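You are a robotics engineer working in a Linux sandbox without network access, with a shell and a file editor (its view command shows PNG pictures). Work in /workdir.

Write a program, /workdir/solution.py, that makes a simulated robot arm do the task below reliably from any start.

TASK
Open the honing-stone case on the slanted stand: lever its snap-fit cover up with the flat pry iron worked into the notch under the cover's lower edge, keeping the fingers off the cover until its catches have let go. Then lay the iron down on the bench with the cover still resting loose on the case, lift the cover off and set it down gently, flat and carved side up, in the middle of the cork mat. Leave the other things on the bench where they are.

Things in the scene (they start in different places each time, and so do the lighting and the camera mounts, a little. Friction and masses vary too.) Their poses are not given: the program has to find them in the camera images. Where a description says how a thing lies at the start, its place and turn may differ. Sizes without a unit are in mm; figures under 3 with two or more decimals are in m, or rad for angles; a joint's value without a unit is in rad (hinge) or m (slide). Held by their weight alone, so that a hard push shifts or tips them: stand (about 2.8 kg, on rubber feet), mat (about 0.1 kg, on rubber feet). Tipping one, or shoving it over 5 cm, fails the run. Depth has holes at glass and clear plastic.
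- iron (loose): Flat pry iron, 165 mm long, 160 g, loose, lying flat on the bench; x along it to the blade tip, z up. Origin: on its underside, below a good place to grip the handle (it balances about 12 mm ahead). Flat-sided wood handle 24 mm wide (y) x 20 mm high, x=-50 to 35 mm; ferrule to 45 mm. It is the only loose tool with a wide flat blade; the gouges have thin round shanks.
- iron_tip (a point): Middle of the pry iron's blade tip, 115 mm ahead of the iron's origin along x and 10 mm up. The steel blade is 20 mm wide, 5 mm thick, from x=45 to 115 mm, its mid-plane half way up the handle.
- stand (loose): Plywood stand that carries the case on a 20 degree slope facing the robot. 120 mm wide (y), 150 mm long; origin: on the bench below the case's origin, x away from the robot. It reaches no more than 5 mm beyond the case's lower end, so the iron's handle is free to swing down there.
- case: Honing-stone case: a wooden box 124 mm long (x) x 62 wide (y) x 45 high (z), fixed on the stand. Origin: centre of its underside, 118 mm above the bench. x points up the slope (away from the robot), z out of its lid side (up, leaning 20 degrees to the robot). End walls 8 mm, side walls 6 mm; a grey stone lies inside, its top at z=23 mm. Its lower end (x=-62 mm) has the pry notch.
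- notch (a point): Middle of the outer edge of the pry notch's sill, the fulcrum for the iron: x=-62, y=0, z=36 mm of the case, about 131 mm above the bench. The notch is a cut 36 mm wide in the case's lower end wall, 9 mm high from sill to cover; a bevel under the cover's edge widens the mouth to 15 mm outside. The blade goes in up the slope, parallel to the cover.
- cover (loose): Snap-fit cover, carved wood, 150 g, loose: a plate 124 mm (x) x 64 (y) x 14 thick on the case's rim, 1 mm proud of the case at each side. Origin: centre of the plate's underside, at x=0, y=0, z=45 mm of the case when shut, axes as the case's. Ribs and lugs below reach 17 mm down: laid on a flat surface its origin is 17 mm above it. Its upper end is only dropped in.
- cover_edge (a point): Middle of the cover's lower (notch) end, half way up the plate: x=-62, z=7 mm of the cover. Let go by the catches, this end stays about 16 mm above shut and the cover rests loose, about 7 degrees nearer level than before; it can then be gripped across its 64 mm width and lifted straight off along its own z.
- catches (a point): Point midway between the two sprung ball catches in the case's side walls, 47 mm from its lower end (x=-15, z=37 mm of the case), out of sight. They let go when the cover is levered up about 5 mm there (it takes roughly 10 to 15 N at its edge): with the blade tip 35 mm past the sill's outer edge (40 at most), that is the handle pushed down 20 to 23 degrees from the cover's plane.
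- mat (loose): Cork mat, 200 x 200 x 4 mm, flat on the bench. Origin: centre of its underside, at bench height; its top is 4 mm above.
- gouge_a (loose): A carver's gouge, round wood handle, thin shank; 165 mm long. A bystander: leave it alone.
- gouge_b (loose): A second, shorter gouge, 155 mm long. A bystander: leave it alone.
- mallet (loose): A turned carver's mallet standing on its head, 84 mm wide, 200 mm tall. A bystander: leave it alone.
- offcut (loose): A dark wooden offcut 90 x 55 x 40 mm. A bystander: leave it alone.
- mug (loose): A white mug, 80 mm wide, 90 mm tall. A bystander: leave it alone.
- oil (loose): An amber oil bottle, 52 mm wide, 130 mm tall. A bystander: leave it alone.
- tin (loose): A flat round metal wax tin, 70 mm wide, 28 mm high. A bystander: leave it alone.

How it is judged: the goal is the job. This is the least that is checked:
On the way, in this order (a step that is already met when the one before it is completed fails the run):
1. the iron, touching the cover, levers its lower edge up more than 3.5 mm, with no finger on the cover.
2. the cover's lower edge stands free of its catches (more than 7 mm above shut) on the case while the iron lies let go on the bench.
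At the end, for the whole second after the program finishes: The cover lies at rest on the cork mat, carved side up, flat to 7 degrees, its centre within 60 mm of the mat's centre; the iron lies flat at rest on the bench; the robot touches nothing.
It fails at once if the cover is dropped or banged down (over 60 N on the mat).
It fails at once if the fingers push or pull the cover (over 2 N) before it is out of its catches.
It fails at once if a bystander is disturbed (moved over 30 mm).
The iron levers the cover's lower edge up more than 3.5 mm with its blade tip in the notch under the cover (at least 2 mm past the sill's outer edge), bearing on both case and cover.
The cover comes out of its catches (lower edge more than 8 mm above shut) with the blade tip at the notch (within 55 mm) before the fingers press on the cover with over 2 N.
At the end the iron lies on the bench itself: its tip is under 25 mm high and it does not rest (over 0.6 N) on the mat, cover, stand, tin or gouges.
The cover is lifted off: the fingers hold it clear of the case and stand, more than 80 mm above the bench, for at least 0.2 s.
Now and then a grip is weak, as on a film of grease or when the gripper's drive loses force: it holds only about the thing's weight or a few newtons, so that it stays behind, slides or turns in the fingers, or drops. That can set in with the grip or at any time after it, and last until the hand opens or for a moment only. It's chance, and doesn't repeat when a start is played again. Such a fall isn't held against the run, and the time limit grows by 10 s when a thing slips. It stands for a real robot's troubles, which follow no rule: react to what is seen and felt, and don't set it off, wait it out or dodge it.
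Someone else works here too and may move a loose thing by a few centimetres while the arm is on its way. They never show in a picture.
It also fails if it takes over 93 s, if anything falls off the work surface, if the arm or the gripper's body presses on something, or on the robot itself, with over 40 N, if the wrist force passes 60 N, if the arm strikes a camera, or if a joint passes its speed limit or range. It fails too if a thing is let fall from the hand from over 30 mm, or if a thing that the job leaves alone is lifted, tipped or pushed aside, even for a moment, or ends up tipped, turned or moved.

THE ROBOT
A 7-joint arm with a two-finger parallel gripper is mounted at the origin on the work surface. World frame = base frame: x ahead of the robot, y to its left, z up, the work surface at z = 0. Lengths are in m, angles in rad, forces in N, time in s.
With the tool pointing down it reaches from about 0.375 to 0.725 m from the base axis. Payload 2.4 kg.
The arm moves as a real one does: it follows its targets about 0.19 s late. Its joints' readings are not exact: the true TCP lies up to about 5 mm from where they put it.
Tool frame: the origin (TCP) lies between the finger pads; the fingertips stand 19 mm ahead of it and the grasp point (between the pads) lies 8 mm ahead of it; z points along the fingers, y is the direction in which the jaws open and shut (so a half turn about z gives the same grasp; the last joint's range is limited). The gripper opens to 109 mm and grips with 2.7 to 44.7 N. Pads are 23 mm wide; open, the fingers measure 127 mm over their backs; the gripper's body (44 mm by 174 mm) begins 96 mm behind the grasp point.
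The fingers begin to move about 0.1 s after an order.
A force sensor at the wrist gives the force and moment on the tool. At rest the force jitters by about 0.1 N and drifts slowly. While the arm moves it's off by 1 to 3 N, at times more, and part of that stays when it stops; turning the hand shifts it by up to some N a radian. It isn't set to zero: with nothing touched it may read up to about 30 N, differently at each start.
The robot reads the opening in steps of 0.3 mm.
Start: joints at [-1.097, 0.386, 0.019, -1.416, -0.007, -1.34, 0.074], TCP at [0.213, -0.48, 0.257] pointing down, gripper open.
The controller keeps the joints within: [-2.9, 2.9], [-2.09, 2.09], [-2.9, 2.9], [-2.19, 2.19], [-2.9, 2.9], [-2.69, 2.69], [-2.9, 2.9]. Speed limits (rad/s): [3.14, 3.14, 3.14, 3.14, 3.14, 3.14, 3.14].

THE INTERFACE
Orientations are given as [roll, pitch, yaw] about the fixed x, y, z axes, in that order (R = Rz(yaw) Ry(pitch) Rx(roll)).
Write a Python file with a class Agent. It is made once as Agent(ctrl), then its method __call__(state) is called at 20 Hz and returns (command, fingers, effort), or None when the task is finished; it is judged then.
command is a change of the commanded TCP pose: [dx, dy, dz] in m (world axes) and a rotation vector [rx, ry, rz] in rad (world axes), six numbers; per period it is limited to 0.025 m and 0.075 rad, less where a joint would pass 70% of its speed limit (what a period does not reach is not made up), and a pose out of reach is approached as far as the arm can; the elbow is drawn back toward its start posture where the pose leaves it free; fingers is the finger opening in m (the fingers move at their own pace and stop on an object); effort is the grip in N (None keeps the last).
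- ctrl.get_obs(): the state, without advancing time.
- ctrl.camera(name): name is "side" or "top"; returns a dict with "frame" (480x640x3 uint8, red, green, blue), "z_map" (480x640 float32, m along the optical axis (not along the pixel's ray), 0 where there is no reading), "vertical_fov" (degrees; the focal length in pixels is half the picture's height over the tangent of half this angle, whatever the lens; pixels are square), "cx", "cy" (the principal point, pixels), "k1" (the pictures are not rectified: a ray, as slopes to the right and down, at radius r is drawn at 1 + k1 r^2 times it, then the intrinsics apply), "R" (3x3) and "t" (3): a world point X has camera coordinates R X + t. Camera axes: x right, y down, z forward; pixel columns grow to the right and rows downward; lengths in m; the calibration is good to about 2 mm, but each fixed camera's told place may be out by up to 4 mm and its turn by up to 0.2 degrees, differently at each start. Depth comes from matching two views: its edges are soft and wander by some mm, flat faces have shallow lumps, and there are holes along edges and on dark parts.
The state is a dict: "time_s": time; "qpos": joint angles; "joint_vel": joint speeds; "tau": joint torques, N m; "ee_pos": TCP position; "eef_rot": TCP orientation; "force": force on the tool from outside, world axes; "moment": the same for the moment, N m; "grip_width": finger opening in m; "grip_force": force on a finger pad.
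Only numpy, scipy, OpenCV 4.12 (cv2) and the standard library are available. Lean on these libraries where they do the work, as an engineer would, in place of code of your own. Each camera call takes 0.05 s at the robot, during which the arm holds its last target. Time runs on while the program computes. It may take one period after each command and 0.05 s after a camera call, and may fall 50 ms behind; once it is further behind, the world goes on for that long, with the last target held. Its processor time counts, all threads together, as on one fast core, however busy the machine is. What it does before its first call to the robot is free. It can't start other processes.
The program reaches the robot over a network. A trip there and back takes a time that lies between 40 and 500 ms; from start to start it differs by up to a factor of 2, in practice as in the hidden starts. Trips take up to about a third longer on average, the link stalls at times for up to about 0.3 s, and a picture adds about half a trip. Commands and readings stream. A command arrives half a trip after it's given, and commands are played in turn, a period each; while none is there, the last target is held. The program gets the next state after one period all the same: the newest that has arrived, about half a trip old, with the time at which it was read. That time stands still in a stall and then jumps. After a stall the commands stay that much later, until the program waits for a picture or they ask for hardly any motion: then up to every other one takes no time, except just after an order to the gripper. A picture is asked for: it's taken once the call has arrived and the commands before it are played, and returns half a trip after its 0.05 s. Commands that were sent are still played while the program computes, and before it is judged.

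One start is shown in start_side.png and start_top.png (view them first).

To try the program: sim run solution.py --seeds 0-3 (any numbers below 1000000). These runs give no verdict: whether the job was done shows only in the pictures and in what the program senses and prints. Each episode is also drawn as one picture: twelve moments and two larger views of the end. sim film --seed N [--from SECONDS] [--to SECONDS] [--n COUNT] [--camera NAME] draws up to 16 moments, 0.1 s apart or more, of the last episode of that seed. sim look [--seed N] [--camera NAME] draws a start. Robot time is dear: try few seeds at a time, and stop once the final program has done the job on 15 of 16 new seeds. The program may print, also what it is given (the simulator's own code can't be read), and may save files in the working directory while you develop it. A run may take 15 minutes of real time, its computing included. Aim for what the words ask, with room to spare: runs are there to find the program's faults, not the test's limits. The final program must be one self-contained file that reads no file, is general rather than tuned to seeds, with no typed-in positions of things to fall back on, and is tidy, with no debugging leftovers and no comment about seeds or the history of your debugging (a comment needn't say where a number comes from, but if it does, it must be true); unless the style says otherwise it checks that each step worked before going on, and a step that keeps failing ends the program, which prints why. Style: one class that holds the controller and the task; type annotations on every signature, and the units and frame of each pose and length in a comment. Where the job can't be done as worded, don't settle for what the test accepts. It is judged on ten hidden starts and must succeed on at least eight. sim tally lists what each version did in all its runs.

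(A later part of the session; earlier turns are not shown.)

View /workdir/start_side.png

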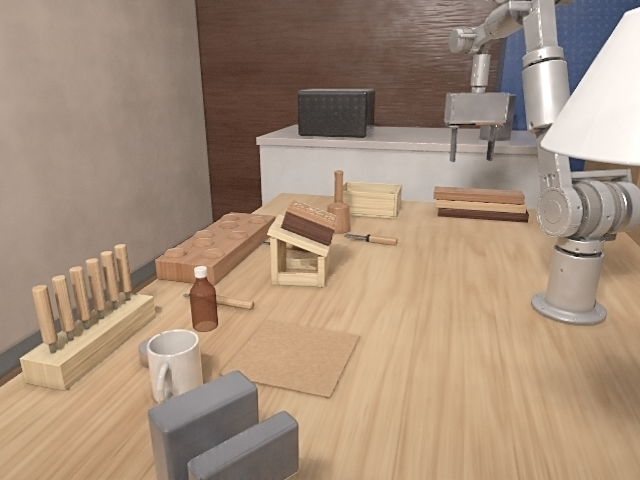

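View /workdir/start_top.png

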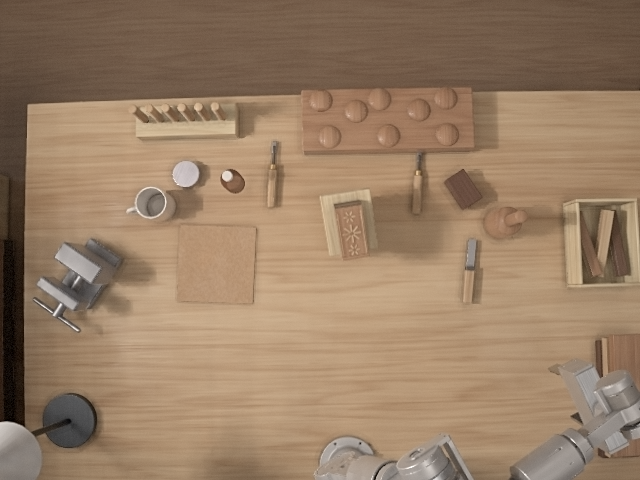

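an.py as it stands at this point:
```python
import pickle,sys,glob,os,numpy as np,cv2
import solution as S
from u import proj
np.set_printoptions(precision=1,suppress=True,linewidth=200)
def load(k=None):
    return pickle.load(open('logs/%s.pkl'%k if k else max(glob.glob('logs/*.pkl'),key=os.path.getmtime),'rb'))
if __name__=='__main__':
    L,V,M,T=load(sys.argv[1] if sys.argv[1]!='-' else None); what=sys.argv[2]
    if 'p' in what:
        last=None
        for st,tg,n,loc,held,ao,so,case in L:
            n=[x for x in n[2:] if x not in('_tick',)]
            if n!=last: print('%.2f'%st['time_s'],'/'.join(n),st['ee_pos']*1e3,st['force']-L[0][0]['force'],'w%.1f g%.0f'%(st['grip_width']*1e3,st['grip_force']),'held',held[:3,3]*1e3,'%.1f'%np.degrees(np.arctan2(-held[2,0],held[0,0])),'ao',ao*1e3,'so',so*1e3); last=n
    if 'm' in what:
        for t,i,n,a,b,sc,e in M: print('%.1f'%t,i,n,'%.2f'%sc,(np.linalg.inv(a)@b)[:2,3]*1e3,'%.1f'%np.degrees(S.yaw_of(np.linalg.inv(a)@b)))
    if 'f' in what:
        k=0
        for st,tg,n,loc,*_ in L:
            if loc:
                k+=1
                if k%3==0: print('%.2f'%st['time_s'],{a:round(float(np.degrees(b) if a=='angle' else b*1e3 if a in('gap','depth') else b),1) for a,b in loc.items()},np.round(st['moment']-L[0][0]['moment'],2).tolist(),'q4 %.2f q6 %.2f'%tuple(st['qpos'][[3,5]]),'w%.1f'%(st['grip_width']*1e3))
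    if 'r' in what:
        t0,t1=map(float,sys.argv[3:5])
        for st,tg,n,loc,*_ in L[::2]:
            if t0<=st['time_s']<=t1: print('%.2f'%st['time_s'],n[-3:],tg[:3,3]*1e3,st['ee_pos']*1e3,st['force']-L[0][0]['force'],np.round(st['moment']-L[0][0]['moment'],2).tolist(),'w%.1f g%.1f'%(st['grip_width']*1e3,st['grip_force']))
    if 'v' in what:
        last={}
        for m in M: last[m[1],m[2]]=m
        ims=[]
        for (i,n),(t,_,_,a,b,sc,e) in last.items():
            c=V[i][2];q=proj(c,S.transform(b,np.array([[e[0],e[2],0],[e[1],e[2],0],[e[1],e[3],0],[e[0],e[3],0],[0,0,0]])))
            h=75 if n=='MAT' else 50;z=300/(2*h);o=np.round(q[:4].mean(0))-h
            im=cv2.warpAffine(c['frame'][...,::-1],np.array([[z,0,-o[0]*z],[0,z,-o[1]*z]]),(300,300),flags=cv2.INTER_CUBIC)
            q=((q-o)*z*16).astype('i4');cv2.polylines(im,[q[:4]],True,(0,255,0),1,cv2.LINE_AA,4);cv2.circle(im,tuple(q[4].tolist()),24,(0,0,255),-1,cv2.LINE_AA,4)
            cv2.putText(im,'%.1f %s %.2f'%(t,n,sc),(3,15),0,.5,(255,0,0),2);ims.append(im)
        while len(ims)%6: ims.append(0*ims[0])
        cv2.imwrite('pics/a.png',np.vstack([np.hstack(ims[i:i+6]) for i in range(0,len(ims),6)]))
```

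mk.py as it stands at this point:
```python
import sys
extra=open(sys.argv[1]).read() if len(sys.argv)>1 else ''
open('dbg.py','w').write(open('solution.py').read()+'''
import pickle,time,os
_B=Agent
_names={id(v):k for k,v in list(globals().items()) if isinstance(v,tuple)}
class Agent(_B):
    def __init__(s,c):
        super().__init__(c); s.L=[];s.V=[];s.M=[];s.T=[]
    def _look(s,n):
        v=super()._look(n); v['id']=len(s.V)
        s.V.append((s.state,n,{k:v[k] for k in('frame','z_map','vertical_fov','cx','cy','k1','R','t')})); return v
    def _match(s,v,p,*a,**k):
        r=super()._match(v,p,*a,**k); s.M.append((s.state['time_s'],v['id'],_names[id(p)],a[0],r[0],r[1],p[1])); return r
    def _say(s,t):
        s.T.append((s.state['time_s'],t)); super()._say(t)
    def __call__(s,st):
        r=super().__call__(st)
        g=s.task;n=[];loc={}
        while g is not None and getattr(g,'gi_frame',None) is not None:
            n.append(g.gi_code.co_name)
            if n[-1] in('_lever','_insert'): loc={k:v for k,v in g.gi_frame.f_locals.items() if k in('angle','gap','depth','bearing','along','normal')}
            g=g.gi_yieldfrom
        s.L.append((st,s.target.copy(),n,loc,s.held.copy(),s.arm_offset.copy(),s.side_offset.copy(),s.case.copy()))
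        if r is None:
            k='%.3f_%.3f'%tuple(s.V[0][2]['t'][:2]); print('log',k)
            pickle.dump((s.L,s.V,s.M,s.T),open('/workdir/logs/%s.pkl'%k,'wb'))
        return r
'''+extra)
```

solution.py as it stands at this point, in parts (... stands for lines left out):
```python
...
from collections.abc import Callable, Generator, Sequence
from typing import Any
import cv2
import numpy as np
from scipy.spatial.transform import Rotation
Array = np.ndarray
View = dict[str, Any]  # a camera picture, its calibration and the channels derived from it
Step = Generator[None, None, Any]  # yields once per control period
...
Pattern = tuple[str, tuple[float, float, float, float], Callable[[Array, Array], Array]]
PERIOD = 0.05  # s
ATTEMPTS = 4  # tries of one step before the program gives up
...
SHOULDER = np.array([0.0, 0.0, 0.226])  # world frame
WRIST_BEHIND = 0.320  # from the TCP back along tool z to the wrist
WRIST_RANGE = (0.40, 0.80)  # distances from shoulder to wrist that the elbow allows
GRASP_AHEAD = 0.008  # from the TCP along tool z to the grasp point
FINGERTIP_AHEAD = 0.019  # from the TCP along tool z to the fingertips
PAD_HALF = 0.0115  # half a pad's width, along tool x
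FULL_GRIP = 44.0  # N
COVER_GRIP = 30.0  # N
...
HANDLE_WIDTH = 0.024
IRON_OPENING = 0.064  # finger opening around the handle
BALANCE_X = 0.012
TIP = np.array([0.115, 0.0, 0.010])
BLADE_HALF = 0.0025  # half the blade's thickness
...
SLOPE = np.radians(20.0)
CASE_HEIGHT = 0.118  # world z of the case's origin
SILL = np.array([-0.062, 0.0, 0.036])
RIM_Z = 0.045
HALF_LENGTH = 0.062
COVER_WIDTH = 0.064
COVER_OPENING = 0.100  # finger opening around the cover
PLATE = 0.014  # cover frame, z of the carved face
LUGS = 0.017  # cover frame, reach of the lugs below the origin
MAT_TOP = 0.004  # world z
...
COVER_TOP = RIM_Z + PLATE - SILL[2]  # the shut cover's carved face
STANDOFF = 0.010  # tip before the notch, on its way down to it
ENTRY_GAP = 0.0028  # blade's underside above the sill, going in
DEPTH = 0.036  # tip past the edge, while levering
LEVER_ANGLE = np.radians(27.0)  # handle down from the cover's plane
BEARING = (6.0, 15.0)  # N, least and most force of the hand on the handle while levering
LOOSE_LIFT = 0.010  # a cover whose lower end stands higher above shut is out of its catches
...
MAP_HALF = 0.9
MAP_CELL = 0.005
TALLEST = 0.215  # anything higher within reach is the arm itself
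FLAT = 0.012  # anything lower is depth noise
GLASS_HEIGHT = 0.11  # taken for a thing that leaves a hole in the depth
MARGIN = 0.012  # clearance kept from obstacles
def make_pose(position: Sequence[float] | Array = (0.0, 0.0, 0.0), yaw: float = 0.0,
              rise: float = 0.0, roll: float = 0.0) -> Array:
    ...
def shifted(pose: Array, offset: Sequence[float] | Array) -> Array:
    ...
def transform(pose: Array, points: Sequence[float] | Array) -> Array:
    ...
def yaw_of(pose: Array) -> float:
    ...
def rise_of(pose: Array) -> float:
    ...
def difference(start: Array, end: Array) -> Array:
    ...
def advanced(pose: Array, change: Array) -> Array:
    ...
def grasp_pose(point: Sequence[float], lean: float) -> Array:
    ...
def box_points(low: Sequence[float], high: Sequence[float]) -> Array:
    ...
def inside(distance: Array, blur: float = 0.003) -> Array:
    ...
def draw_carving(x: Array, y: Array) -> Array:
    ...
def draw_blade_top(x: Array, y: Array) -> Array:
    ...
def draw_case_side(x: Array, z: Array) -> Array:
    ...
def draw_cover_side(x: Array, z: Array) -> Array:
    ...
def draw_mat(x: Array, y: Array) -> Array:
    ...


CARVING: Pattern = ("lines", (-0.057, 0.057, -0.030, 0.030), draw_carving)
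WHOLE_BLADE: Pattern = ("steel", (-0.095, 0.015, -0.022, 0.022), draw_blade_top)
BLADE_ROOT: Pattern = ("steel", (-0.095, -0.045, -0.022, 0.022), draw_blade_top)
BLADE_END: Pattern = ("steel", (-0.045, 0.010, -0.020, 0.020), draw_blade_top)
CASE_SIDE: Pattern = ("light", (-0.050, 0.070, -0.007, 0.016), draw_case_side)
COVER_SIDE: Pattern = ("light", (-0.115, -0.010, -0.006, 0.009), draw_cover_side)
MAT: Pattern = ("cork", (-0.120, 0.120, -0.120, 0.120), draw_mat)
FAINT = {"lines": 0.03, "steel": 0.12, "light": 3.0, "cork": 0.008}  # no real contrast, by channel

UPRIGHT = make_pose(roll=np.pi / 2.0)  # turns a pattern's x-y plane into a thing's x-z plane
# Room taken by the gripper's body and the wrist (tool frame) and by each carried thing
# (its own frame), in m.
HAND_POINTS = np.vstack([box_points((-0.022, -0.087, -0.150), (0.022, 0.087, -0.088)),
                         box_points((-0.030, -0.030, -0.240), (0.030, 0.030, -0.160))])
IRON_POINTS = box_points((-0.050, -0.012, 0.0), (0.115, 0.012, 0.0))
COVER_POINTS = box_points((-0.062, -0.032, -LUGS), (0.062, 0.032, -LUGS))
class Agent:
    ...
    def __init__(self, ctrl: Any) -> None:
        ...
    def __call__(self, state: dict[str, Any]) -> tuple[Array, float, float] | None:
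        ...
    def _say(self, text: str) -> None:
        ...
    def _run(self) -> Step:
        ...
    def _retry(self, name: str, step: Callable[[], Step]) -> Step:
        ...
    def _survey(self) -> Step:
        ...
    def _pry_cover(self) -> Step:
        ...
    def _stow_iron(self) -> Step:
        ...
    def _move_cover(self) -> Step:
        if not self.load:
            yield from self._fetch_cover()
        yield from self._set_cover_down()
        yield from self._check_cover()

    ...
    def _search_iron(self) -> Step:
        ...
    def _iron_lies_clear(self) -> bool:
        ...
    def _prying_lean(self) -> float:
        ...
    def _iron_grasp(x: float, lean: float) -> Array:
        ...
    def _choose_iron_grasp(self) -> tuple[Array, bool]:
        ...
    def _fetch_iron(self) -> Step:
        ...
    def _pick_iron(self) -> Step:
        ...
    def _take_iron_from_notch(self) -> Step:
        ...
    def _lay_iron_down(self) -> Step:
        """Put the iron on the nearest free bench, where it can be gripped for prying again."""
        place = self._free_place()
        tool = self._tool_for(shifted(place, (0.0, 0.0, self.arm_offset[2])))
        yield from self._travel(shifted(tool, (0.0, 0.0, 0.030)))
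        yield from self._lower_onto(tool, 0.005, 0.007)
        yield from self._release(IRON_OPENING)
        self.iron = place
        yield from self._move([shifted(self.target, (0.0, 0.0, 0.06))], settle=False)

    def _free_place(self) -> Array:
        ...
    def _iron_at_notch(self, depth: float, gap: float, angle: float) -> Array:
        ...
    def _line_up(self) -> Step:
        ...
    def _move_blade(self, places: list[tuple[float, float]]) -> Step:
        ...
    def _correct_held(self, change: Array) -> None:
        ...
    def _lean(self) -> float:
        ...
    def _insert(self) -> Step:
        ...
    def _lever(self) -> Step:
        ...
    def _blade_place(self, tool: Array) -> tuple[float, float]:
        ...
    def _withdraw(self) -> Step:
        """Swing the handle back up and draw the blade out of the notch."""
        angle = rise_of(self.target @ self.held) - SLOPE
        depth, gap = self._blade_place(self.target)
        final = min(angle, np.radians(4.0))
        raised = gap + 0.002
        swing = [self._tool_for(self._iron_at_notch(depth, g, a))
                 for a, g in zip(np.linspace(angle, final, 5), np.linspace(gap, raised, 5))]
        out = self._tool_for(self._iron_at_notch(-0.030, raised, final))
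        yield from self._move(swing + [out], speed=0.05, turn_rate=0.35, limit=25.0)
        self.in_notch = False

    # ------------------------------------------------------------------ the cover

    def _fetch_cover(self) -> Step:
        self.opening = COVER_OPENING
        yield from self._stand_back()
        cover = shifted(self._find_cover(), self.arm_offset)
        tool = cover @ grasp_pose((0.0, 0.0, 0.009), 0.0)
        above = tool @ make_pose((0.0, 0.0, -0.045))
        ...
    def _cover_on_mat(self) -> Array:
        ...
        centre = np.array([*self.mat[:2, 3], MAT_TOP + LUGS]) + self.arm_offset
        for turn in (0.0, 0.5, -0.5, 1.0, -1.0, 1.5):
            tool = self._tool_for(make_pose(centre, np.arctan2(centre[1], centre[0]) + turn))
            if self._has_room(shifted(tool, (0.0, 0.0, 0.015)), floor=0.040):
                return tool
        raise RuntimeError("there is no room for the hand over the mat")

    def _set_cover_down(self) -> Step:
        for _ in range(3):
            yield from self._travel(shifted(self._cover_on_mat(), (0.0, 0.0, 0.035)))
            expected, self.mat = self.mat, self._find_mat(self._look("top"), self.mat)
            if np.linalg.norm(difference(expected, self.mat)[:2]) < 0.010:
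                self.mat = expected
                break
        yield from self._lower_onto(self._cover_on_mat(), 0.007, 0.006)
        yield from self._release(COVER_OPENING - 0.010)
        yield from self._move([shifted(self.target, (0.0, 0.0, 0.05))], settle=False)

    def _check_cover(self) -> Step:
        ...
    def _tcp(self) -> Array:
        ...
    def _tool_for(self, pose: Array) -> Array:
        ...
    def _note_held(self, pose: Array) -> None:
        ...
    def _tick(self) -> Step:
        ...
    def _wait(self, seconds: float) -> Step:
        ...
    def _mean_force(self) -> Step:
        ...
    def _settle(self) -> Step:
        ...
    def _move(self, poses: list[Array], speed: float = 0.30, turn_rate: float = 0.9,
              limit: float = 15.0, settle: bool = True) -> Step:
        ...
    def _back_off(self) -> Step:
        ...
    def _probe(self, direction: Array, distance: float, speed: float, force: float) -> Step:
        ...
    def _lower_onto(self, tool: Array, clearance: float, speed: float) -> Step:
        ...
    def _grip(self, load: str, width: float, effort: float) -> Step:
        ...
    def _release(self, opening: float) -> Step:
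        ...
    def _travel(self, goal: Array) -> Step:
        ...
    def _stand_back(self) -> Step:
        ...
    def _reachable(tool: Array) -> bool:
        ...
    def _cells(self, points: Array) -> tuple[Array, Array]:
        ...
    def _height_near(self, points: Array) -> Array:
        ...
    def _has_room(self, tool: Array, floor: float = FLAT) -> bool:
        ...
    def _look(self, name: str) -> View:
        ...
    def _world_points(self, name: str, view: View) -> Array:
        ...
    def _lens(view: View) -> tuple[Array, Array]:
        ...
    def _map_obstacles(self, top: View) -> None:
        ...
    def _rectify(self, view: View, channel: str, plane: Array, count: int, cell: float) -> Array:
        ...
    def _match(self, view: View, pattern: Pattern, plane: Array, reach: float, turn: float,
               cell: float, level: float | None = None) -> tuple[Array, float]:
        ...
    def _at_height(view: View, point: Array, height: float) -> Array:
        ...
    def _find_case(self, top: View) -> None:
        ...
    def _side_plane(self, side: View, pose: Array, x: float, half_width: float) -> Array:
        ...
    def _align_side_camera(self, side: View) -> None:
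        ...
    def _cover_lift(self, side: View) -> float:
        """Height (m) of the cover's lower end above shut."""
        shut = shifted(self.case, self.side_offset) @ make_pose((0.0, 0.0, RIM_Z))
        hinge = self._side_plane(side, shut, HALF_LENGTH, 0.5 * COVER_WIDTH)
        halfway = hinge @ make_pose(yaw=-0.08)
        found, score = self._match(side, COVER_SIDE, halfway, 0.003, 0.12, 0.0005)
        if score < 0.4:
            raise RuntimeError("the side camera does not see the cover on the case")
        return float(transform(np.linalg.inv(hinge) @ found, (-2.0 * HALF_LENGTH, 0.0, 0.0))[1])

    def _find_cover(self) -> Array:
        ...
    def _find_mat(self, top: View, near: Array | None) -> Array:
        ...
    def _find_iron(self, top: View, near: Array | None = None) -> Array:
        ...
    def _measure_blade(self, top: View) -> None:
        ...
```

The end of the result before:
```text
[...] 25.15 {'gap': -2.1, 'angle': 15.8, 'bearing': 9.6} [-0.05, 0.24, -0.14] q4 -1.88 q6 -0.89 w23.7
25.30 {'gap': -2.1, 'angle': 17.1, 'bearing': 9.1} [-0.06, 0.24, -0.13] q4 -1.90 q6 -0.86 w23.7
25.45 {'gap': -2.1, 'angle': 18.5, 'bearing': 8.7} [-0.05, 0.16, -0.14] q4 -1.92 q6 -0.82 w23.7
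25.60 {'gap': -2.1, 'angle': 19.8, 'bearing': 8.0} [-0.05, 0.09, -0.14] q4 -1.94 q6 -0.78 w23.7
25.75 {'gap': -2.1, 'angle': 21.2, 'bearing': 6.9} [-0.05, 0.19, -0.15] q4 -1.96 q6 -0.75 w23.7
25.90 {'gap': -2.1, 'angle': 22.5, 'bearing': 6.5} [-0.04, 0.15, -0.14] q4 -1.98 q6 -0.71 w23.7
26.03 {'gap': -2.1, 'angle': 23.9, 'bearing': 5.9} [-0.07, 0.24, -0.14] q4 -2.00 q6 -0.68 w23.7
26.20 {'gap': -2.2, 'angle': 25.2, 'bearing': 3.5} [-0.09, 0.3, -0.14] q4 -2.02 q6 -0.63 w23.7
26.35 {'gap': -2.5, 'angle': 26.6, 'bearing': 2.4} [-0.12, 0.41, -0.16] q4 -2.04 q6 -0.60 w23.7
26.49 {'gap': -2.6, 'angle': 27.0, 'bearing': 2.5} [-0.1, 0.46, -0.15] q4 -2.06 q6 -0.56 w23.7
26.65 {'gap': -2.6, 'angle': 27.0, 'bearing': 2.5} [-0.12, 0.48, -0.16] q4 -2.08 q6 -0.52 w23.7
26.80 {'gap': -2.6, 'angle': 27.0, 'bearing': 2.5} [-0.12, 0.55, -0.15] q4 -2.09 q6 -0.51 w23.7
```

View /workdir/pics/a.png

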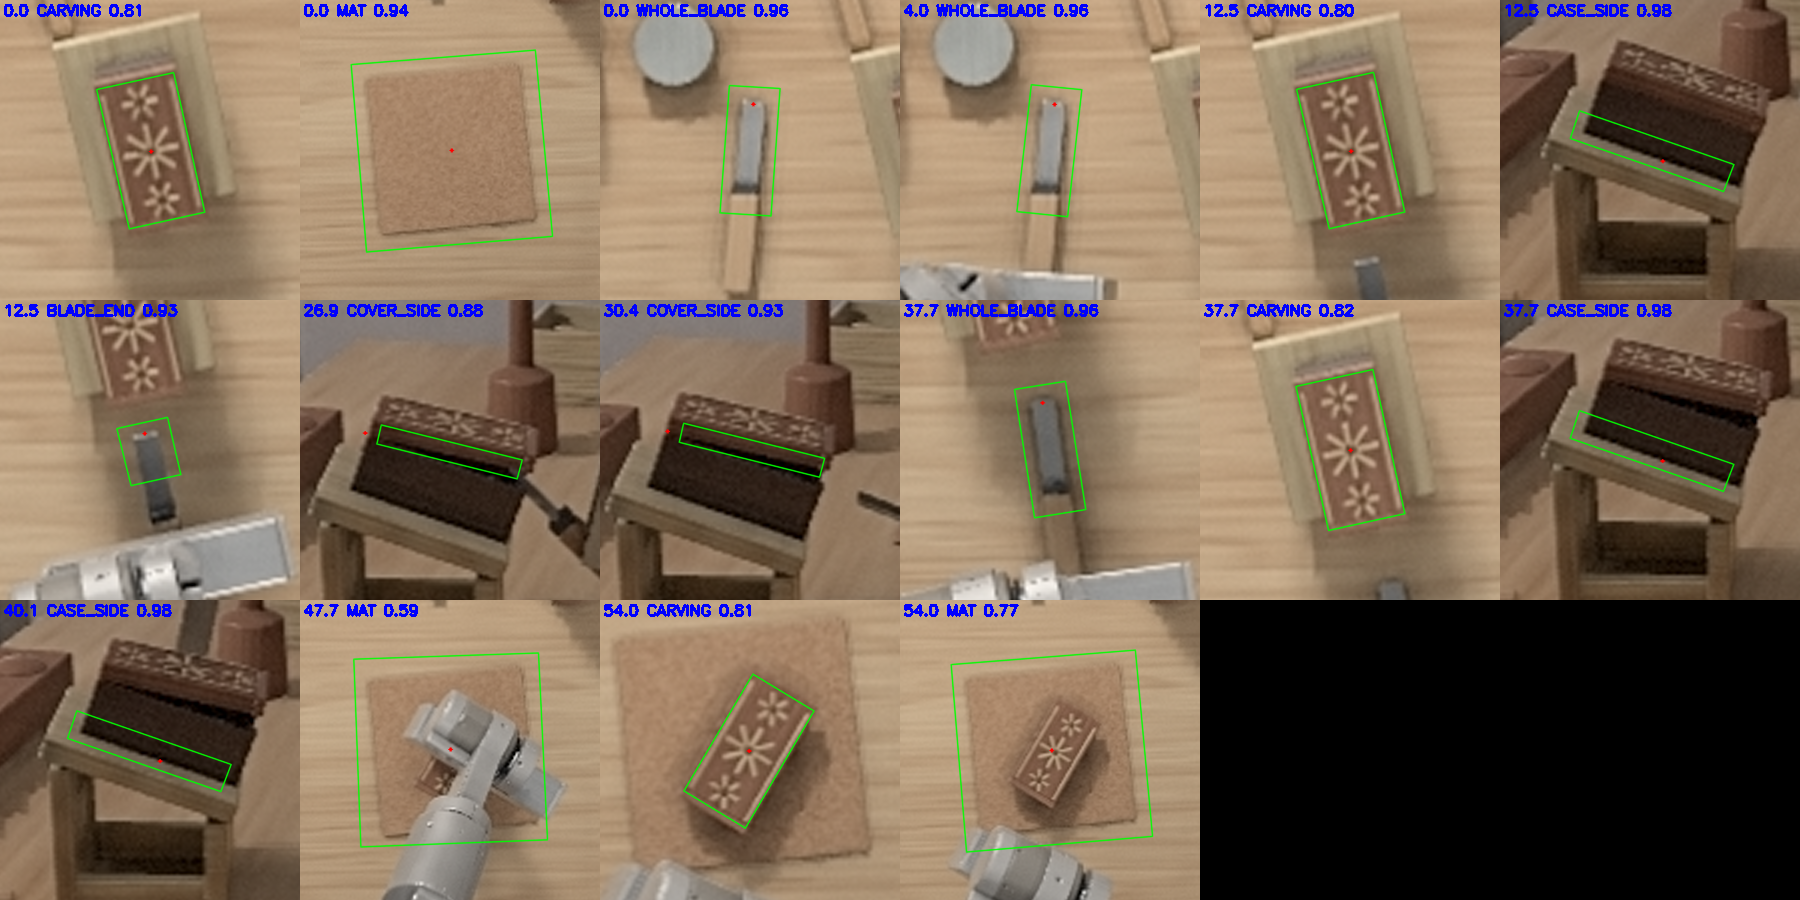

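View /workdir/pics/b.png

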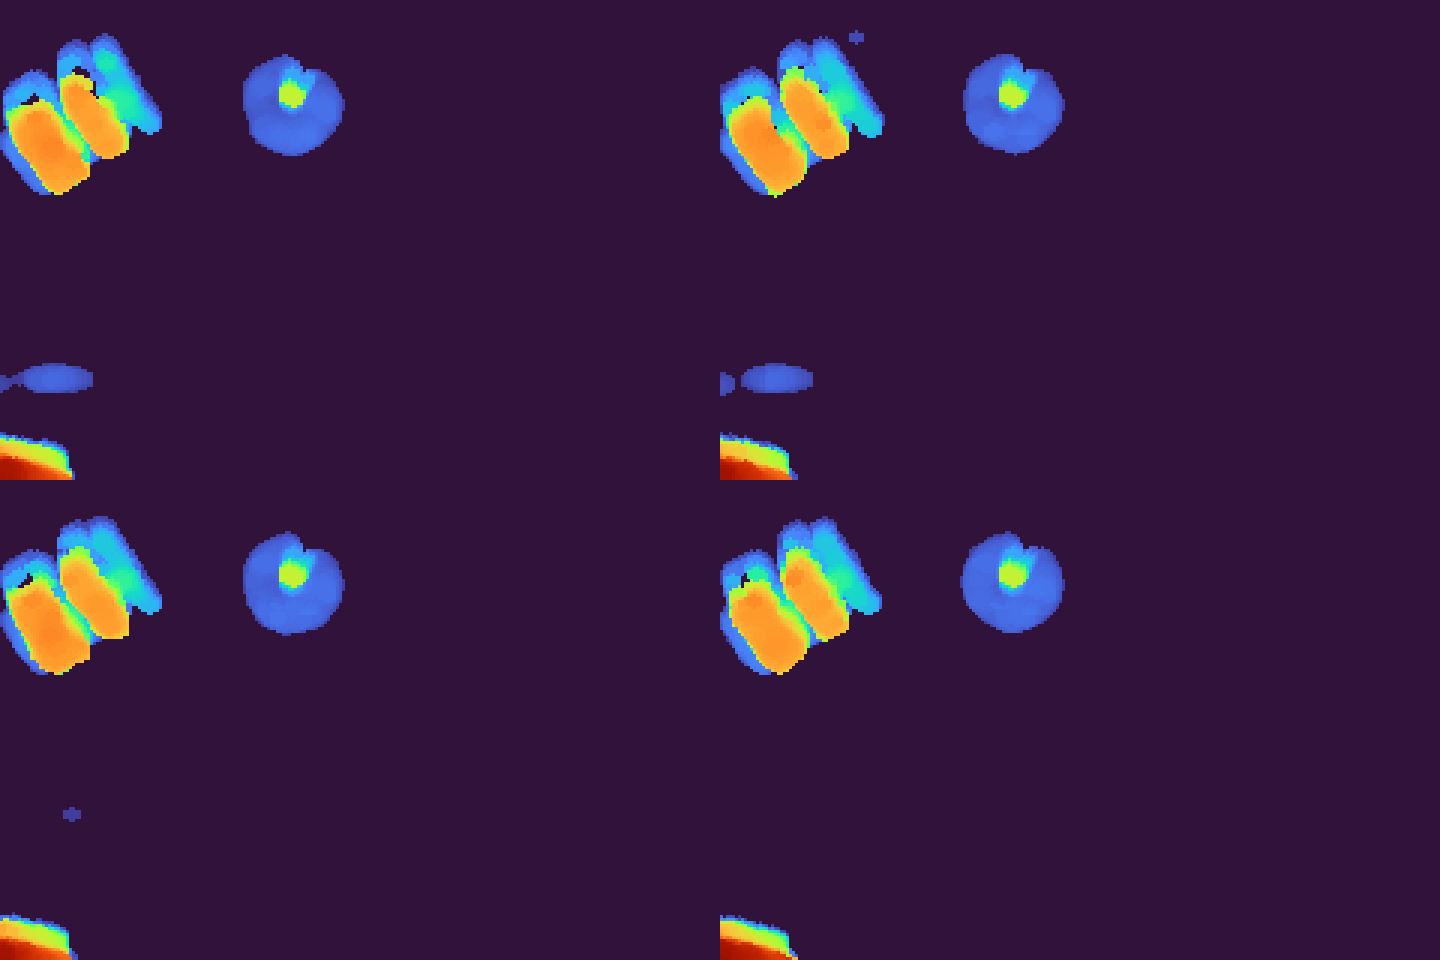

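```bash
cd /workdir; cat > tq.py <<'E'
from an import *
L,V,M,T=load(sys.argv[1] if len(sys.argv)>1 else None)
for key in('_line_up','_lever'):
    idx=[i for i,l in enumerate(L) if key in l[2] and (key=='_lever' or '_probe' in l[2])]
    if not idx: continue
    i0=idx[0];z=[np.mean([L[i][0][k] for i in range(i0,i0+4)],0) for k in('force','moment')]
    for i in range(i0,idx[-1]+(12 if key=='_line_up' else 50),2 if key=='_line_up' else 3):
        st,tg,n,loc,held,ao,so,case=L[i];a=S.Agent(None);a.state=st;a.held=L[i0][4];a.arm_offset=ao;a.case=case
        tcp=a._tcp();iron=tcp@a.held;F=st['force']-z[0];sens=S.transform(tcp,(0,0,-.15))
        def mom(p): return (st['moment']-z[1]+np.cross(sens-p,F))@iron[:3,1]
        print('%.2f'%st['time_s'],n[-2],'meas',np.array(a._blade_place(tcp))*1e3,'cmd',np.array(a._blade_place(tg))*1e3,'ang %.1f'%np.degrees(S.rise_of(iron)-S.SLOPE),'F',F@iron[:3,:3],'Mraw %.2f Mgrip %.2f Msill %.2f'%((st['moment']-z[1])@iron[:3,1],mom(S.transform(tcp,(0,0,.008))),mom(S.transform(S.shifted(case,ao),S.SILL))))
E
python3 tq.py
```

```text
14.60 _probe meas [10.4 28. ] cmd [ 9.  27.7] ang 0.1 F [ 0.   0.2 -0.1] Mraw -0.01 Mgrip 0.00 Msill -0.01
14.69 _probe meas [10.4 28. ] cmd [ 9.  27.1] ang 0.1 F [-0.1 -0.  -0.1] Mraw -0.00 Mgrip -0.00 Msill -0.02
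14.80 _probe meas [10.4 27.9] cmd [ 9.  26.5] ang 0.1 F [-0.   0.2  0. ] Mraw -0.01 Mgrip -0.01 Msill -0.01
14.90 _probe meas [10.4 27.5] cmd [ 9.  25.9] ang 0.1 F [0.  0.3 0.1] Mraw -0.00 Mgrip -0.01 Msill 0.00
15.00 _probe meas [10.5 27. ] cmd [ 9.  25.3] ang 0.1 F [ 0.2 -0.3  0.2] Mraw -0.00 Mgrip 0.01 Msill 0.04
15.10 _probe meas [10.5 26.5] cmd [ 9.  24.7] ang 0.1 F [-0.1 -0.6  0.4] Mraw -0.00 Mgrip -0.05 Msill -0.01
15.20 _probe meas [10.5 25.9] cmd [ 9.  24.1] ang 0.1 F [-0.  -0.4 -0.1] Mraw -0.00 Mgrip 0.00 Msill -0.01
15.30 _probe meas [10.5 25.3] cmd [ 9.  23.5] ang 0.1 F [-0.4  0.2 -0.2] Mraw -0.01 Mgrip -0.04 Msill -0.07
15.40 _probe meas [10.6 24.7] cmd [ 9.  22.9] ang 0.1 F [ 0.4 -0.1 -0. ] Mraw 0.01 Mgrip 0.06 Msill 0.08
15.50 _probe meas [10.7 24.1] cmd [ 9.  22.3] ang 0.1 F [ 0.3 -0.3 -0.1] Mraw -0.00 Mgrip 0.05 Msill 0.04
15.53 _probe meas [10.7 23.9] cmd [ 9.  21.7] ang 0.1 F [ 0.1 -0.  -0.1] Mraw -0.00 Mgrip 0.01 Msill 0.01
15.70 _probe meas [10.8 22.9] cmd [ 9.  21.1] ang 0.1 F [-0.3 -0.5 -0.1] Mraw -0.00 Mgrip -0.03 Msill -0.05
15.80 _probe meas [10.8 22.4] cmd [ 9.  20.5] ang 0.1 F [-0.1  0.  -0.3] Mraw -0.00 Mgrip 0.02 Msill -0.01
15.89 _probe meas [10.9 21.9] cmd [ 9.  19.9] ang 0.2 F [-0.4  0.1 -0.2] Mraw 0.01 Mgrip -0.03 Msill -0.06
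16.00 _probe meas [10.9 21.3] cmd [ 9.  19.3] ang 0.2 F [-0.2 -0.3  0.2] Mraw 0.00 Mgrip -0.05 Msill -0.04
16.10 _probe meas [11.  20.7] cmd [ 9.  18.7] ang 0.2 F [-0.1 -0.3  0.5] Mraw -0.00 Mgrip -0.06 Msill -0.02
16.20 _back_off meas [11.  20.2] cmd [11.  20.2] ang 0.2 F [-0.5  0.1  1.5] Mraw 0.02 Mgrip -0.18 Msill -0.05
16.30 _move meas [11.  19.8] cmd [ 9.8 21. ] ang 0.2 F [0.1 0.5 3.1] Mraw 0.02 Mgrip -0.24 Msill 0.06
16.40 _move meas [10.9 19.4] cmd [ 6.3 23.2] ang 0.2 F [ 0.3 -0.3  4.2] Mraw 0.01 Mgrip -0.31 Msill 0.09
16.49 _move meas [10.9 19.5] cmd [ 2.2 24.9] ang 0.2 F [ 0.9 -0.1  4. ] Mraw -0.17 Mgrip -0.38 Msill 0.03
16.58 _move meas [ 9.5 20.1] cmd [-2.7 25. ] ang -0.2 F [ 0.4 -0.1  1.1] Mraw -0.07 Mgrip -0.11 Msill 0.00
16.70 _move meas [ 6.3 21.6] cmd [-7.7 24.9] ang -0.9 F [0.2 0.  0.1] Mraw -0.04 Mgrip -0.01 Msill 0.00
21.95 _mean_force meas [37.1  2.7] cmd [36.   2.8] ang 0.1 F [ 0.   0.1 -0.1] Mraw 0.01 Mgrip 0.02 Msill 0.02
22.10 _mean_force meas [37.3  2.7] cmd [36.   2.8] ang 0.1 F [0.  0.1 0. ] Mraw -0.00 Mgrip -0.00 Msill 0.00
22.25 _lever meas [37.3  2.7] cmd [36.   2.4] ang 0.1 F [ 0.   0.2 -0.1] Mraw -0.01 Mgrip -0.00 Msill -0.01
22.40 _lever meas [37.3  2.7] cmd [36.   1.9] ang 0.1 F [-0.2  0.3  0.1] Mraw -0.00 Mgrip -0.04 Msill -0.04
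22.55 _lever meas [37.1  2.4] cmd [36.   1.4] ang 0.1 F [-0.   0.   0.1] Mraw -0.02 Mgrip -0.04 Msill -0.03
22.70 _lever meas [37.3  1.9] cmd [36.   0.9] ang 0.1 F [-0.1 -0.1  0.3] Mraw -0.02 Mgrip -0.06 Msill -0.05
22.85 _lever meas [37.5  1.3] cmd [36.   0.3] ang 0.1 F [ 0.3 -0.1 -0.1] Mraw -0.01 Mgrip 0.04 Msill 0.04
23.00 _lever meas [37.5  0.8] cmd [36.  -0.2] ang 0.1 F [0.1 0.2 0.5] Mraw -0.01 Mgrip -0.03 Msill 0.00
23.15 _lever meas [37.6  0.3] cmd [36.  -0.7] ang 0.1 F [-0.   0.3  0.5] Mraw -0.00 Mgrip -0.06 Msill -0.02
23.30 _lever meas [37.7 -0.2] cmd [36.  -1.2] ang 0.1 F [0.4 0.4 0.3] Mraw -0.01 Mgrip 0.01 Msill 0.04
23.45 _lever meas [37.7 -0.5] cmd [36.  -1.7] ang 0.1 F [0.3 0.5 2.1] Mraw 0.08 Mgrip -0.07 Msill 0.08
23.60 _lever meas [37.6 -0.9] cmd [36. -2.] ang 0.1 F [-0.1  0.3  4. ] Mraw 0.19 Mgrip -0.17 Msill 0.11
23.73 _lever meas [37.5 -1.7] cmd [36.  -2.1] ang 0.3 F [1.  0.5 8.9] Mraw 0.07 Mgrip -0.58 Msill 0.05
23.90 _lever meas [37.4 -2.4] cmd [36.  -2.1] ang 1.4 F [1.7 0.4 9.4] Mraw 0.10 Mgrip -0.50 Msill 0.18
24.05 _lever meas [37.3 -2.6] cmd [36.  -2.1] ang 2.6 F [1.5 0.3 9.2] Mraw 0.12 Mgrip -0.49 Msill 0.17
24.20 _lever meas [37.3 -2.6] cmd [36.  -2.1] ang 4.0 F [2.2 0.3 9.8] Mraw 0.10 Mgrip -0.47 Msill 0.23
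24.35 _lever meas [37.3 -2.7] cmd [36.  -2.1] ang 5.3 F [ 2.  -0.6  9.4] Mraw 0.10 Mgrip -0.46 Msill 0.22
24.50 _lever meas [37.3 -2.8] cmd [36.  -2.1] ang 6.7 F [2.8 0.1 8.2] Mraw 0.08 Mgrip -0.26 Msill 0.34
24.64 _lever meas [37.3 -2.8] cmd [36.  -2.1] ang 8.0 F [2.5 0.3 8.2] Mraw 0.11 Mgrip -0.28 Msill 0.32
24.80 _lever meas [37.2 -2.9] cmd [36.  -2.1] ang 9.4 F [2.8 0.5 8.6] Mraw 0.19 Mgrip -0.20 Msill 0.43
24.95 _lever meas [37.2 -2.8] cmd [36.  -2.1] ang 10.7 F [3.3 0.6 8.7] Mraw 0.27 Mgrip -0.05 Msill 0.59
25.10 _lever meas [37.2 -2.8] cmd [36.  -2.1] ang 12.1 F [4.5 0.2 9.5] Mraw 0.35 Mgrip 0.10 Msill 0.81
25.25 _lever meas [37.1 -2.8] cmd [36.  -2.1] ang 13.4 F [4.1 0.5 9.7] Mraw 0.38 Mgrip 0.08 Msill 0.79
25.40 _lever meas [37.1 -2.9] cmd [36.  -2.1] ang 14.8 F [3.7 0.1 9.4] Mraw 0.36 Mgrip 0.03 Msill 0.72
25.55 _lever meas [37.1 -3.1] cmd [36.  -2.1] ang 16.1 F [ 3.2 -0.3  7.5] Mraw 0.27 Mgrip 0.04 Msill 0.59
25.69 _lever meas [36.6 -3.2] cmd [36.  -2.1] ang 17.3 F [2.8 0.3 6.6] Mraw 0.29 Mgrip 0.08 Msill 0.58
25.85 _lever meas [36.3 -3.2] cmd [36.  -2.1] ang 18.7 F [3.2 0.4 6.7] Mraw 0.30 Mgrip 0.13 Msill 0.64
26.00 _lever meas [35.9 -3.3] cmd [36.  -2.1] ang 20.1 F [2.  0.1 6.6] Mraw 0.38 Mgrip 0.07 Msill 0.56
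26.15 _lever meas [35.9 -3.1] cmd [36.  -2.1] ang 21.5 F [ 0.4 -0.   4.3] Mraw 0.43 Mgrip 0.10 Msill 0.41
26.30 _lever meas [36.  -2.9] cmd [36.  -2.3] ang 22.9 F [ 0.2 -0.4  2.9] Mraw 0.53 Mgrip 0.30 Msill 0.51
26.45 _lever meas [36.2 -2.9] cmd [36.  -2.5] ang 24.3 F [-0.8  0.   2.7] Mraw 0.60 Mgrip 0.26 Msill 0.45
26.60 _lever meas [36.5 -3. ] cmd [36.  -2.5] ang 25.7 F [-0.6  0.4  2.5] Mraw 0.64 Mgrip 0.34 Msill 0.52
26.75 _lever meas [36.7 -3.1] cmd [36.  -2.5] ang 26.4 F [-0.6 -0.2  3.1] Mraw 0.66 Mgrip 0.31 Msill 0.52
26.80 _lever meas [36.7 -3.1] cmd [36.  -2.5] ang 26.5 F [-0.5 -0.3  3.4] Mraw 0.70 Mgrip 0.33 Msill 0.57
27.30 _move meas [36.9 -3. ] cmd [36.1 -2.4] ang 26.7 F [-1.  -0.1  2.3] Mraw 0.77 Mgrip 0.43 Msill 0.58
27.45 _move meas [36.9 -2.7] cmd [36.1 -2.2] ang 26.4 F [-0.8 -0.  -0.1] Mraw 0.54 Mgrip 0.45 Msill 0.43
27.60 _move meas [37.9 -2.3] cmd [36.1 -1.9] ang 24.8 F [ 0.5  0.  -0.1] Mraw 0.43 Mgrip 0.50 Msill 0.50
27.74 _move meas [38.3 -2. ] cmd [36.1 -1.6] ang 22.3 F [-0.1  0.   0.8] Mraw 0.38 Mgrip 0.29 Msill 0.35
27.90 _move meas [38.4 -1.8] cmd [36.1 -1.4] ang 19.2 F [-0.  -0.2 -0.3] Mraw 0.34 Mgrip 0.36 Msill 0.34
28.04 _move meas [38.4 -1.5] cmd [36.  -1.1] ang 16.4 F [ 0.5  0.1 -0.3] Mraw 0.29 Mgrip 0.38 Msill 0.36
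28.20 _move meas [38.5 -1.1] cmd [36.1 -0.8] ang 13.3 F [ 0.2  0.5 -0.3] Mraw 0.24 Mgrip 0.28 Msill 0.26
28.35 _move meas [39.8 -1.2] cmd [35.2 -0.6] ang 10.5 F [ 0.9 -0.5 -0.4] Mraw 0.14 Mgrip 0.29 Msill 0.27
28.50 _move meas [39.7 -0.9] cmd [28.7 -0.5] ang 7.6 F [ 1.4 -0.1 -0.2] Mraw 0.11 Mgrip 0.30 Msill 0.31
28.65 _move meas [37.9 -0.6] cmd [21.2 -0.5] ang 5.6 F [ 0.2 -0.7  0.7] Mraw 0.07 Mgrip 0.04 Msill 0.09
28.80 _move meas [33.  -0.6] cmd [13.7 -0.5] ang 4.7 F [1.4 0.5 0.1] Mraw 0.01 Mgrip 0.18 Msill 0.20
28.95 _move meas [24.  -1.6] cmd [ 6.2 -0.5] ang 4.2 F [0.9 0.2 2.5] Mraw 0.02 Mgrip -0.08 Msill 0.14
29.09 _move meas [16.5 -1.4] cmd [-1.2 -0.5] ang 4.1 F [ 0.5 -0.2  0.9] Mraw 0.02 Mgrip 0.01 Msill 0.10
29.25 _move meas [ 8.2 -1.1] cmd [-8.7 -0.5] ang 4.1 F [-0.2  0.4  0.5] Mraw 0.04 Mgrip -0.04 Msill 0.01
29.40 _move meas [ 0.6 -0.9] cmd [-16.2  -0.5] ang 4.1 F [ 0.   0.8 -0.3] Mraw 0.06 Mgrip 0.09 Msill 0.07
29.54 _move meas [-6.4 -0.8] cmd [-23.7  -0.5] ang 4.1 F [ 0.4 -0.  -0.4] Mraw 0.05 Mgrip 0.15 Msill 0.10
```

```bash
cd /workdir; sed -i 's/raised = gap + 0.002/raised = gap + 0.003/' solution.py; python3 mk.py; sim run dbg.py --seeds 2-7
```

```text
seed 2: ran (55.91 s, 0.33 s of it while the program computed)
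  peaks (forces smoothed over 0.04 s; joint_speed as a share of its limit): {'wrist_N': 11.69, 'joint_speed': 0.44}; upsets: ['iron was moved 19 mm at 1.7 s']
  printed:
      0.0 s  surveying the bench
      0.0 s  prying the cover loose
     29.1 s  laying the iron down
     36.6 s  moving the cover to the mat
     54.2 s  the cover lies 5 mm from the middle of the mat
     54.2 s  done
    log -0.006_0.594
seed 3: ran (54.35 s, 0.32 s of it while the program computed)
  peaks (forces smoothed over 0.04 s; joint_speed as a share of its limit): {'wrist_N': 10.36, 'joint_speed': 0.43}; upsets: ['iron was moved 25 mm at 1.3 s']
  printed:
      0.0 s  surveying the bench
      0.0 s  prying the cover loose
     29.2 s  laying the iron down
     36.8 s  moving the cover to the mat
     52.6 s  the cover lies 2 mm from the middle of the mat
     52.6 s  done
    log 0.018_0.571
seed 4: ran (55.76 s, 0.33 s of it while the program computed)
  peaks (forces smoothed over 0.04 s; joint_speed as a share of its limit): {'wrist_N': 12.17, 'joint_speed': 0.35}
  printed:
      0.0 s  surveying the bench
      0.0 s  prying the cover loose
     28.9 s  laying the iron down
     37.1 s  moving the cover to the mat
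     53.9 s  the cover lies 4 mm from the middle of the mat
     53.9 s  done
    log 0.016_0.595
seed 5: ran (57.01 s, 0.31 s of it while the program computed)
  peaks (forces smoothed over 0.04 s; joint_speed as a share of its limit): {'wrist_N': 8.76, 'joint_speed': 0.4}
  printed:
      0.0 s  surveying the bench
      0.0 s  prying the cover loose
     29.8 s  laying the iron down
     37.8 s  moving the cover to the mat
     55.1 s  the cover lies 2 mm from the middle of the mat
     55.1 s  done
    log 0.015_0.580
seed 6: ran (56.15 s, 0.32 s of it while the program computed)
  peaks (forces smoothed over 0.04 s; joint_speed as a share of its limit): {'wrist_N': 10.8, 'joint_speed': 0.35}
  printed:
      0.0 s  surveying the bench
      0.0 s  prying the cover loose
     29.7 s  laying the iron down
     37.1 s  moving the cover to the mat
     54.3 s  the cover lies 2 mm from the middle of the mat
     54.3 s  done
    log -0.006_0.594
seed 7: ran (56.46 s, 0.29 s of it while the program computed)
  peaks (forces smoothed over 0.04 s; joint_speed as a share of its limit): {'wrist_N': 8.69, 'joint_speed': 0.4}
  printed:
      0.0 s  surveying the bench
      0.0 s  prying the cover loose
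     30.4 s  laying the iron down
     38.2 s  moving the cover to the mat
     54.7 s  the cover lies 2 mm from the middle of the mat
     54.7 s  done
    log 0.012_0.588
seed 2 drawn, picture: /workdir/pics/film_16_2.png
seed 3 drawn, picture: /workdir/pics/film_16_3.png
seed 4 drawn, picture: /workdir/pics/film_16_4.png
seed 5 drawn, picture: /workdir/pics/film_16_5.png
seed 6 drawn, picture: /workdir/pics/film_16_6.png
seed 7 drawn, picture: /workdir/pics/film_16_7.png
6 run
```

View /workdir/pics/film_16_3.png

```bash
cd /workdir; sed -i "s/k='%.3f_%.3f'%tuple(s.V\[0\]\[2\]\['t'\]\[:2\])/k='%d'%(abs(s.V[0][2]['t'][0])*1e7)/" mk.py; cat > sm.py <<'E'
from an import *
fs=sorted(glob.glob('logs/*.pkl'),key=os.path.getmtime)[-int(sys.argv[1]):]
for f in fs:
    L,V,M,T=pickle.load(open(f,'rb'))
    def ph(*k): return [l for l in L if all(x in l[2] for x in k)]
    def df(ls): 
        F=np.array([l[0]['force'] for l in ls]);return np.linalg.norm(F-F[:3].mean(0),axis=1).max() if len(F) else -1
    lv=ph('_lever');o=f[5:-4]
    if lv:
        g=[l[3]['gap'] for l in lv if l[3].get('bearing',0)>2];l=lv[0];pk=ph('_line_up')[0]
        ln=lambda h:np.degrees(np.arctan2(-h[2,0],h[0,0]))
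        o+=' case%s lean %.0f%+.1f slide %.1f ao%s so%s sill %.1f ins %.1f lev %.1f q4 %.2f'%(l[7][:2,3]*1e3,ln(pk[4]),ln(l[4])-ln(pk[4]),1e3*(np.linalg.inv(pk[4])@l[4])[0,3],l[5]*1e3,l[6]*1e3,g[0]*1e3 if g else 99,df(ph('_insert')),df(lv),min(l[0]['qpos'][3] for l in L))
    o+=' wd %.1f cgrip %.1f clift %.1f set %.1f'%(df(ph('_withdraw')),df(ph('_fetch_cover','_grip')),df([l for l in ph('_fetch_cover') if l[0]['grip_force']>20]),df(ph('_set_cover_down','_lower_onto')))
    last={}
    for m in M: last[m[1],m[2]]=m
    sc={}
    for (i,n),m in last.items(): sc.setdefault(n,[]).append(m[5])
    print(o);print('    ',' '.join('%s %.2f'%(n,min(v)) for n,v in sc.items()),'lift',[round(1e3*S.transform(S.make_pose(yaw=-.08)@np.linalg.inv(m[3])@m[4],(-.124,0,0))[1],1).item() for m in M if m[2]=='COVER_SIDE'],'stall %.2f'%max(np.diff([l[0]['time_s'] for l in ph('_move')+ph('_zz')][:50])))
E
python3 sm.py 6
```

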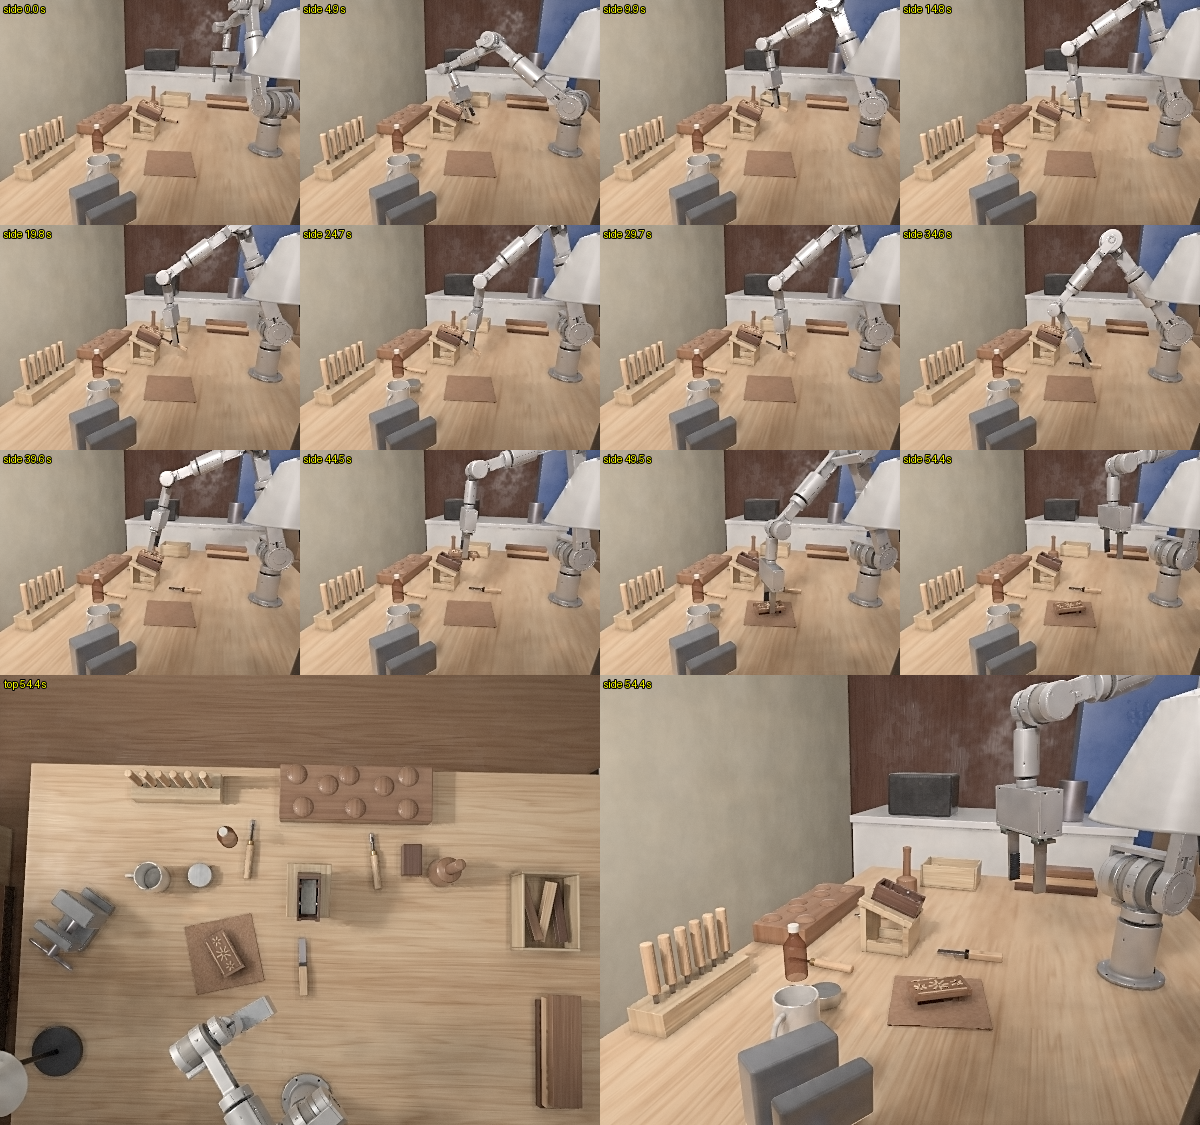

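```text
0.030_0.589 case[570.7  89. ] lean 32+1.7 slide 5.8 ao[ 1.3 -6.3  2.6] so[-0.6 -0.1  0.8] sill -1.8 ins 1.3 lev 10.9 q4 -2.10 wd 3.9 cgrip 0.9 clift 2.6 set 9.7
     CARVING 0.80 MAT 0.59 WHOLE_BLADE 0.96 CASE_SIDE 0.98 BLADE_END 0.93 COVER_SIDE 0.88 lift [13.7, 14.1] stall 0.33
0.018_0.571 case[578.2   7.7] lean 30+1.6 slide -4.3 ao[0.  3.4 2.8] so[0.9 0.  1.4] sill -1.7 ins 1.4 lev 13.0 q4 -2.11 wd 4.9 cgrip 1.2 clift 3.4 set 8.8
     CARVING 0.78 MAT 0.49 WHOLE_BLADE 0.79 CASE_SIDE 0.96 BLADE_END 0.81 COVER_SIDE 0.90 lift [20.2, 16.4] stall 0.34
0.016_0.595 case[635.2 -14.4] lean 20+1.7 slide 2.6 ao[ 0.1 -0.4  2.4] so[ 5.1  1.  -4.5] sill -1.7 ins 1.1 lev 9.0 q4 -2.10 wd 6.4 cgrip 0.7 clift 3.3 set 13.7
     CARVING 0.68 MAT 0.47 WHOLE_BLADE 0.97 CASE_SIDE 0.97 BLADE_END 0.93 COVER_SIDE 0.92 lift [18.1, 15.3] stall 0.34
0.015_0.580 case[681.3  19.7] lean 20+1.2 slide 4.1 ao[-0.1 -0.6  2.9] so[ 0.2 -0.  -0.7] sill -2.2 ins 1.2 lev 8.9 q4 -2.00 wd 7.2 cgrip 2.8 clift 3.8 set 10.2
     CARVING 0.76 MAT 0.51 WHOLE_BLADE 0.94 CASE_SIDE 0.98 BLADE_END 0.95 COVER_SIDE 0.88 lift [18.4, 16.3] stall 0.58
-0.006_0.594 case[666.5 -59.2] lean 20+1.7 slide -0.8 ao[0.2 3.4 3. ] so[ 3.8 -0.2  1.4] sill -2.3 ins 1.4 lev 9.3 q4 -2.02 wd 5.9 cgrip 0.7 clift 4.1 set 13.6
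     CARVING 0.77 MAT 0.58 WHOLE_BLADE 0.94 CASE_SIDE 0.98 BLADE_END 0.91 COVER_SIDE 0.91 lift [18.1, 16.0] stall 0.36
0.012_0.588 case[602.2  17.4] lean 26+1.8 slide -1.2 ao[0.3 2.4 2.7] so[ 5.  -0.6 -1. ] sill -2.0 ins 1.1 lev 10.4 q4 -2.09 wd 4.8 cgrip 2.6 clift 4.4 set 8.8
     CARVING 0.77 MAT 0.64 WHOLE_BLADE 0.96 CASE_SIDE 0.98 BLADE_END 0.88 COVER_SIDE 0.89 lift [20.2, 17.1] stall 0.32
```

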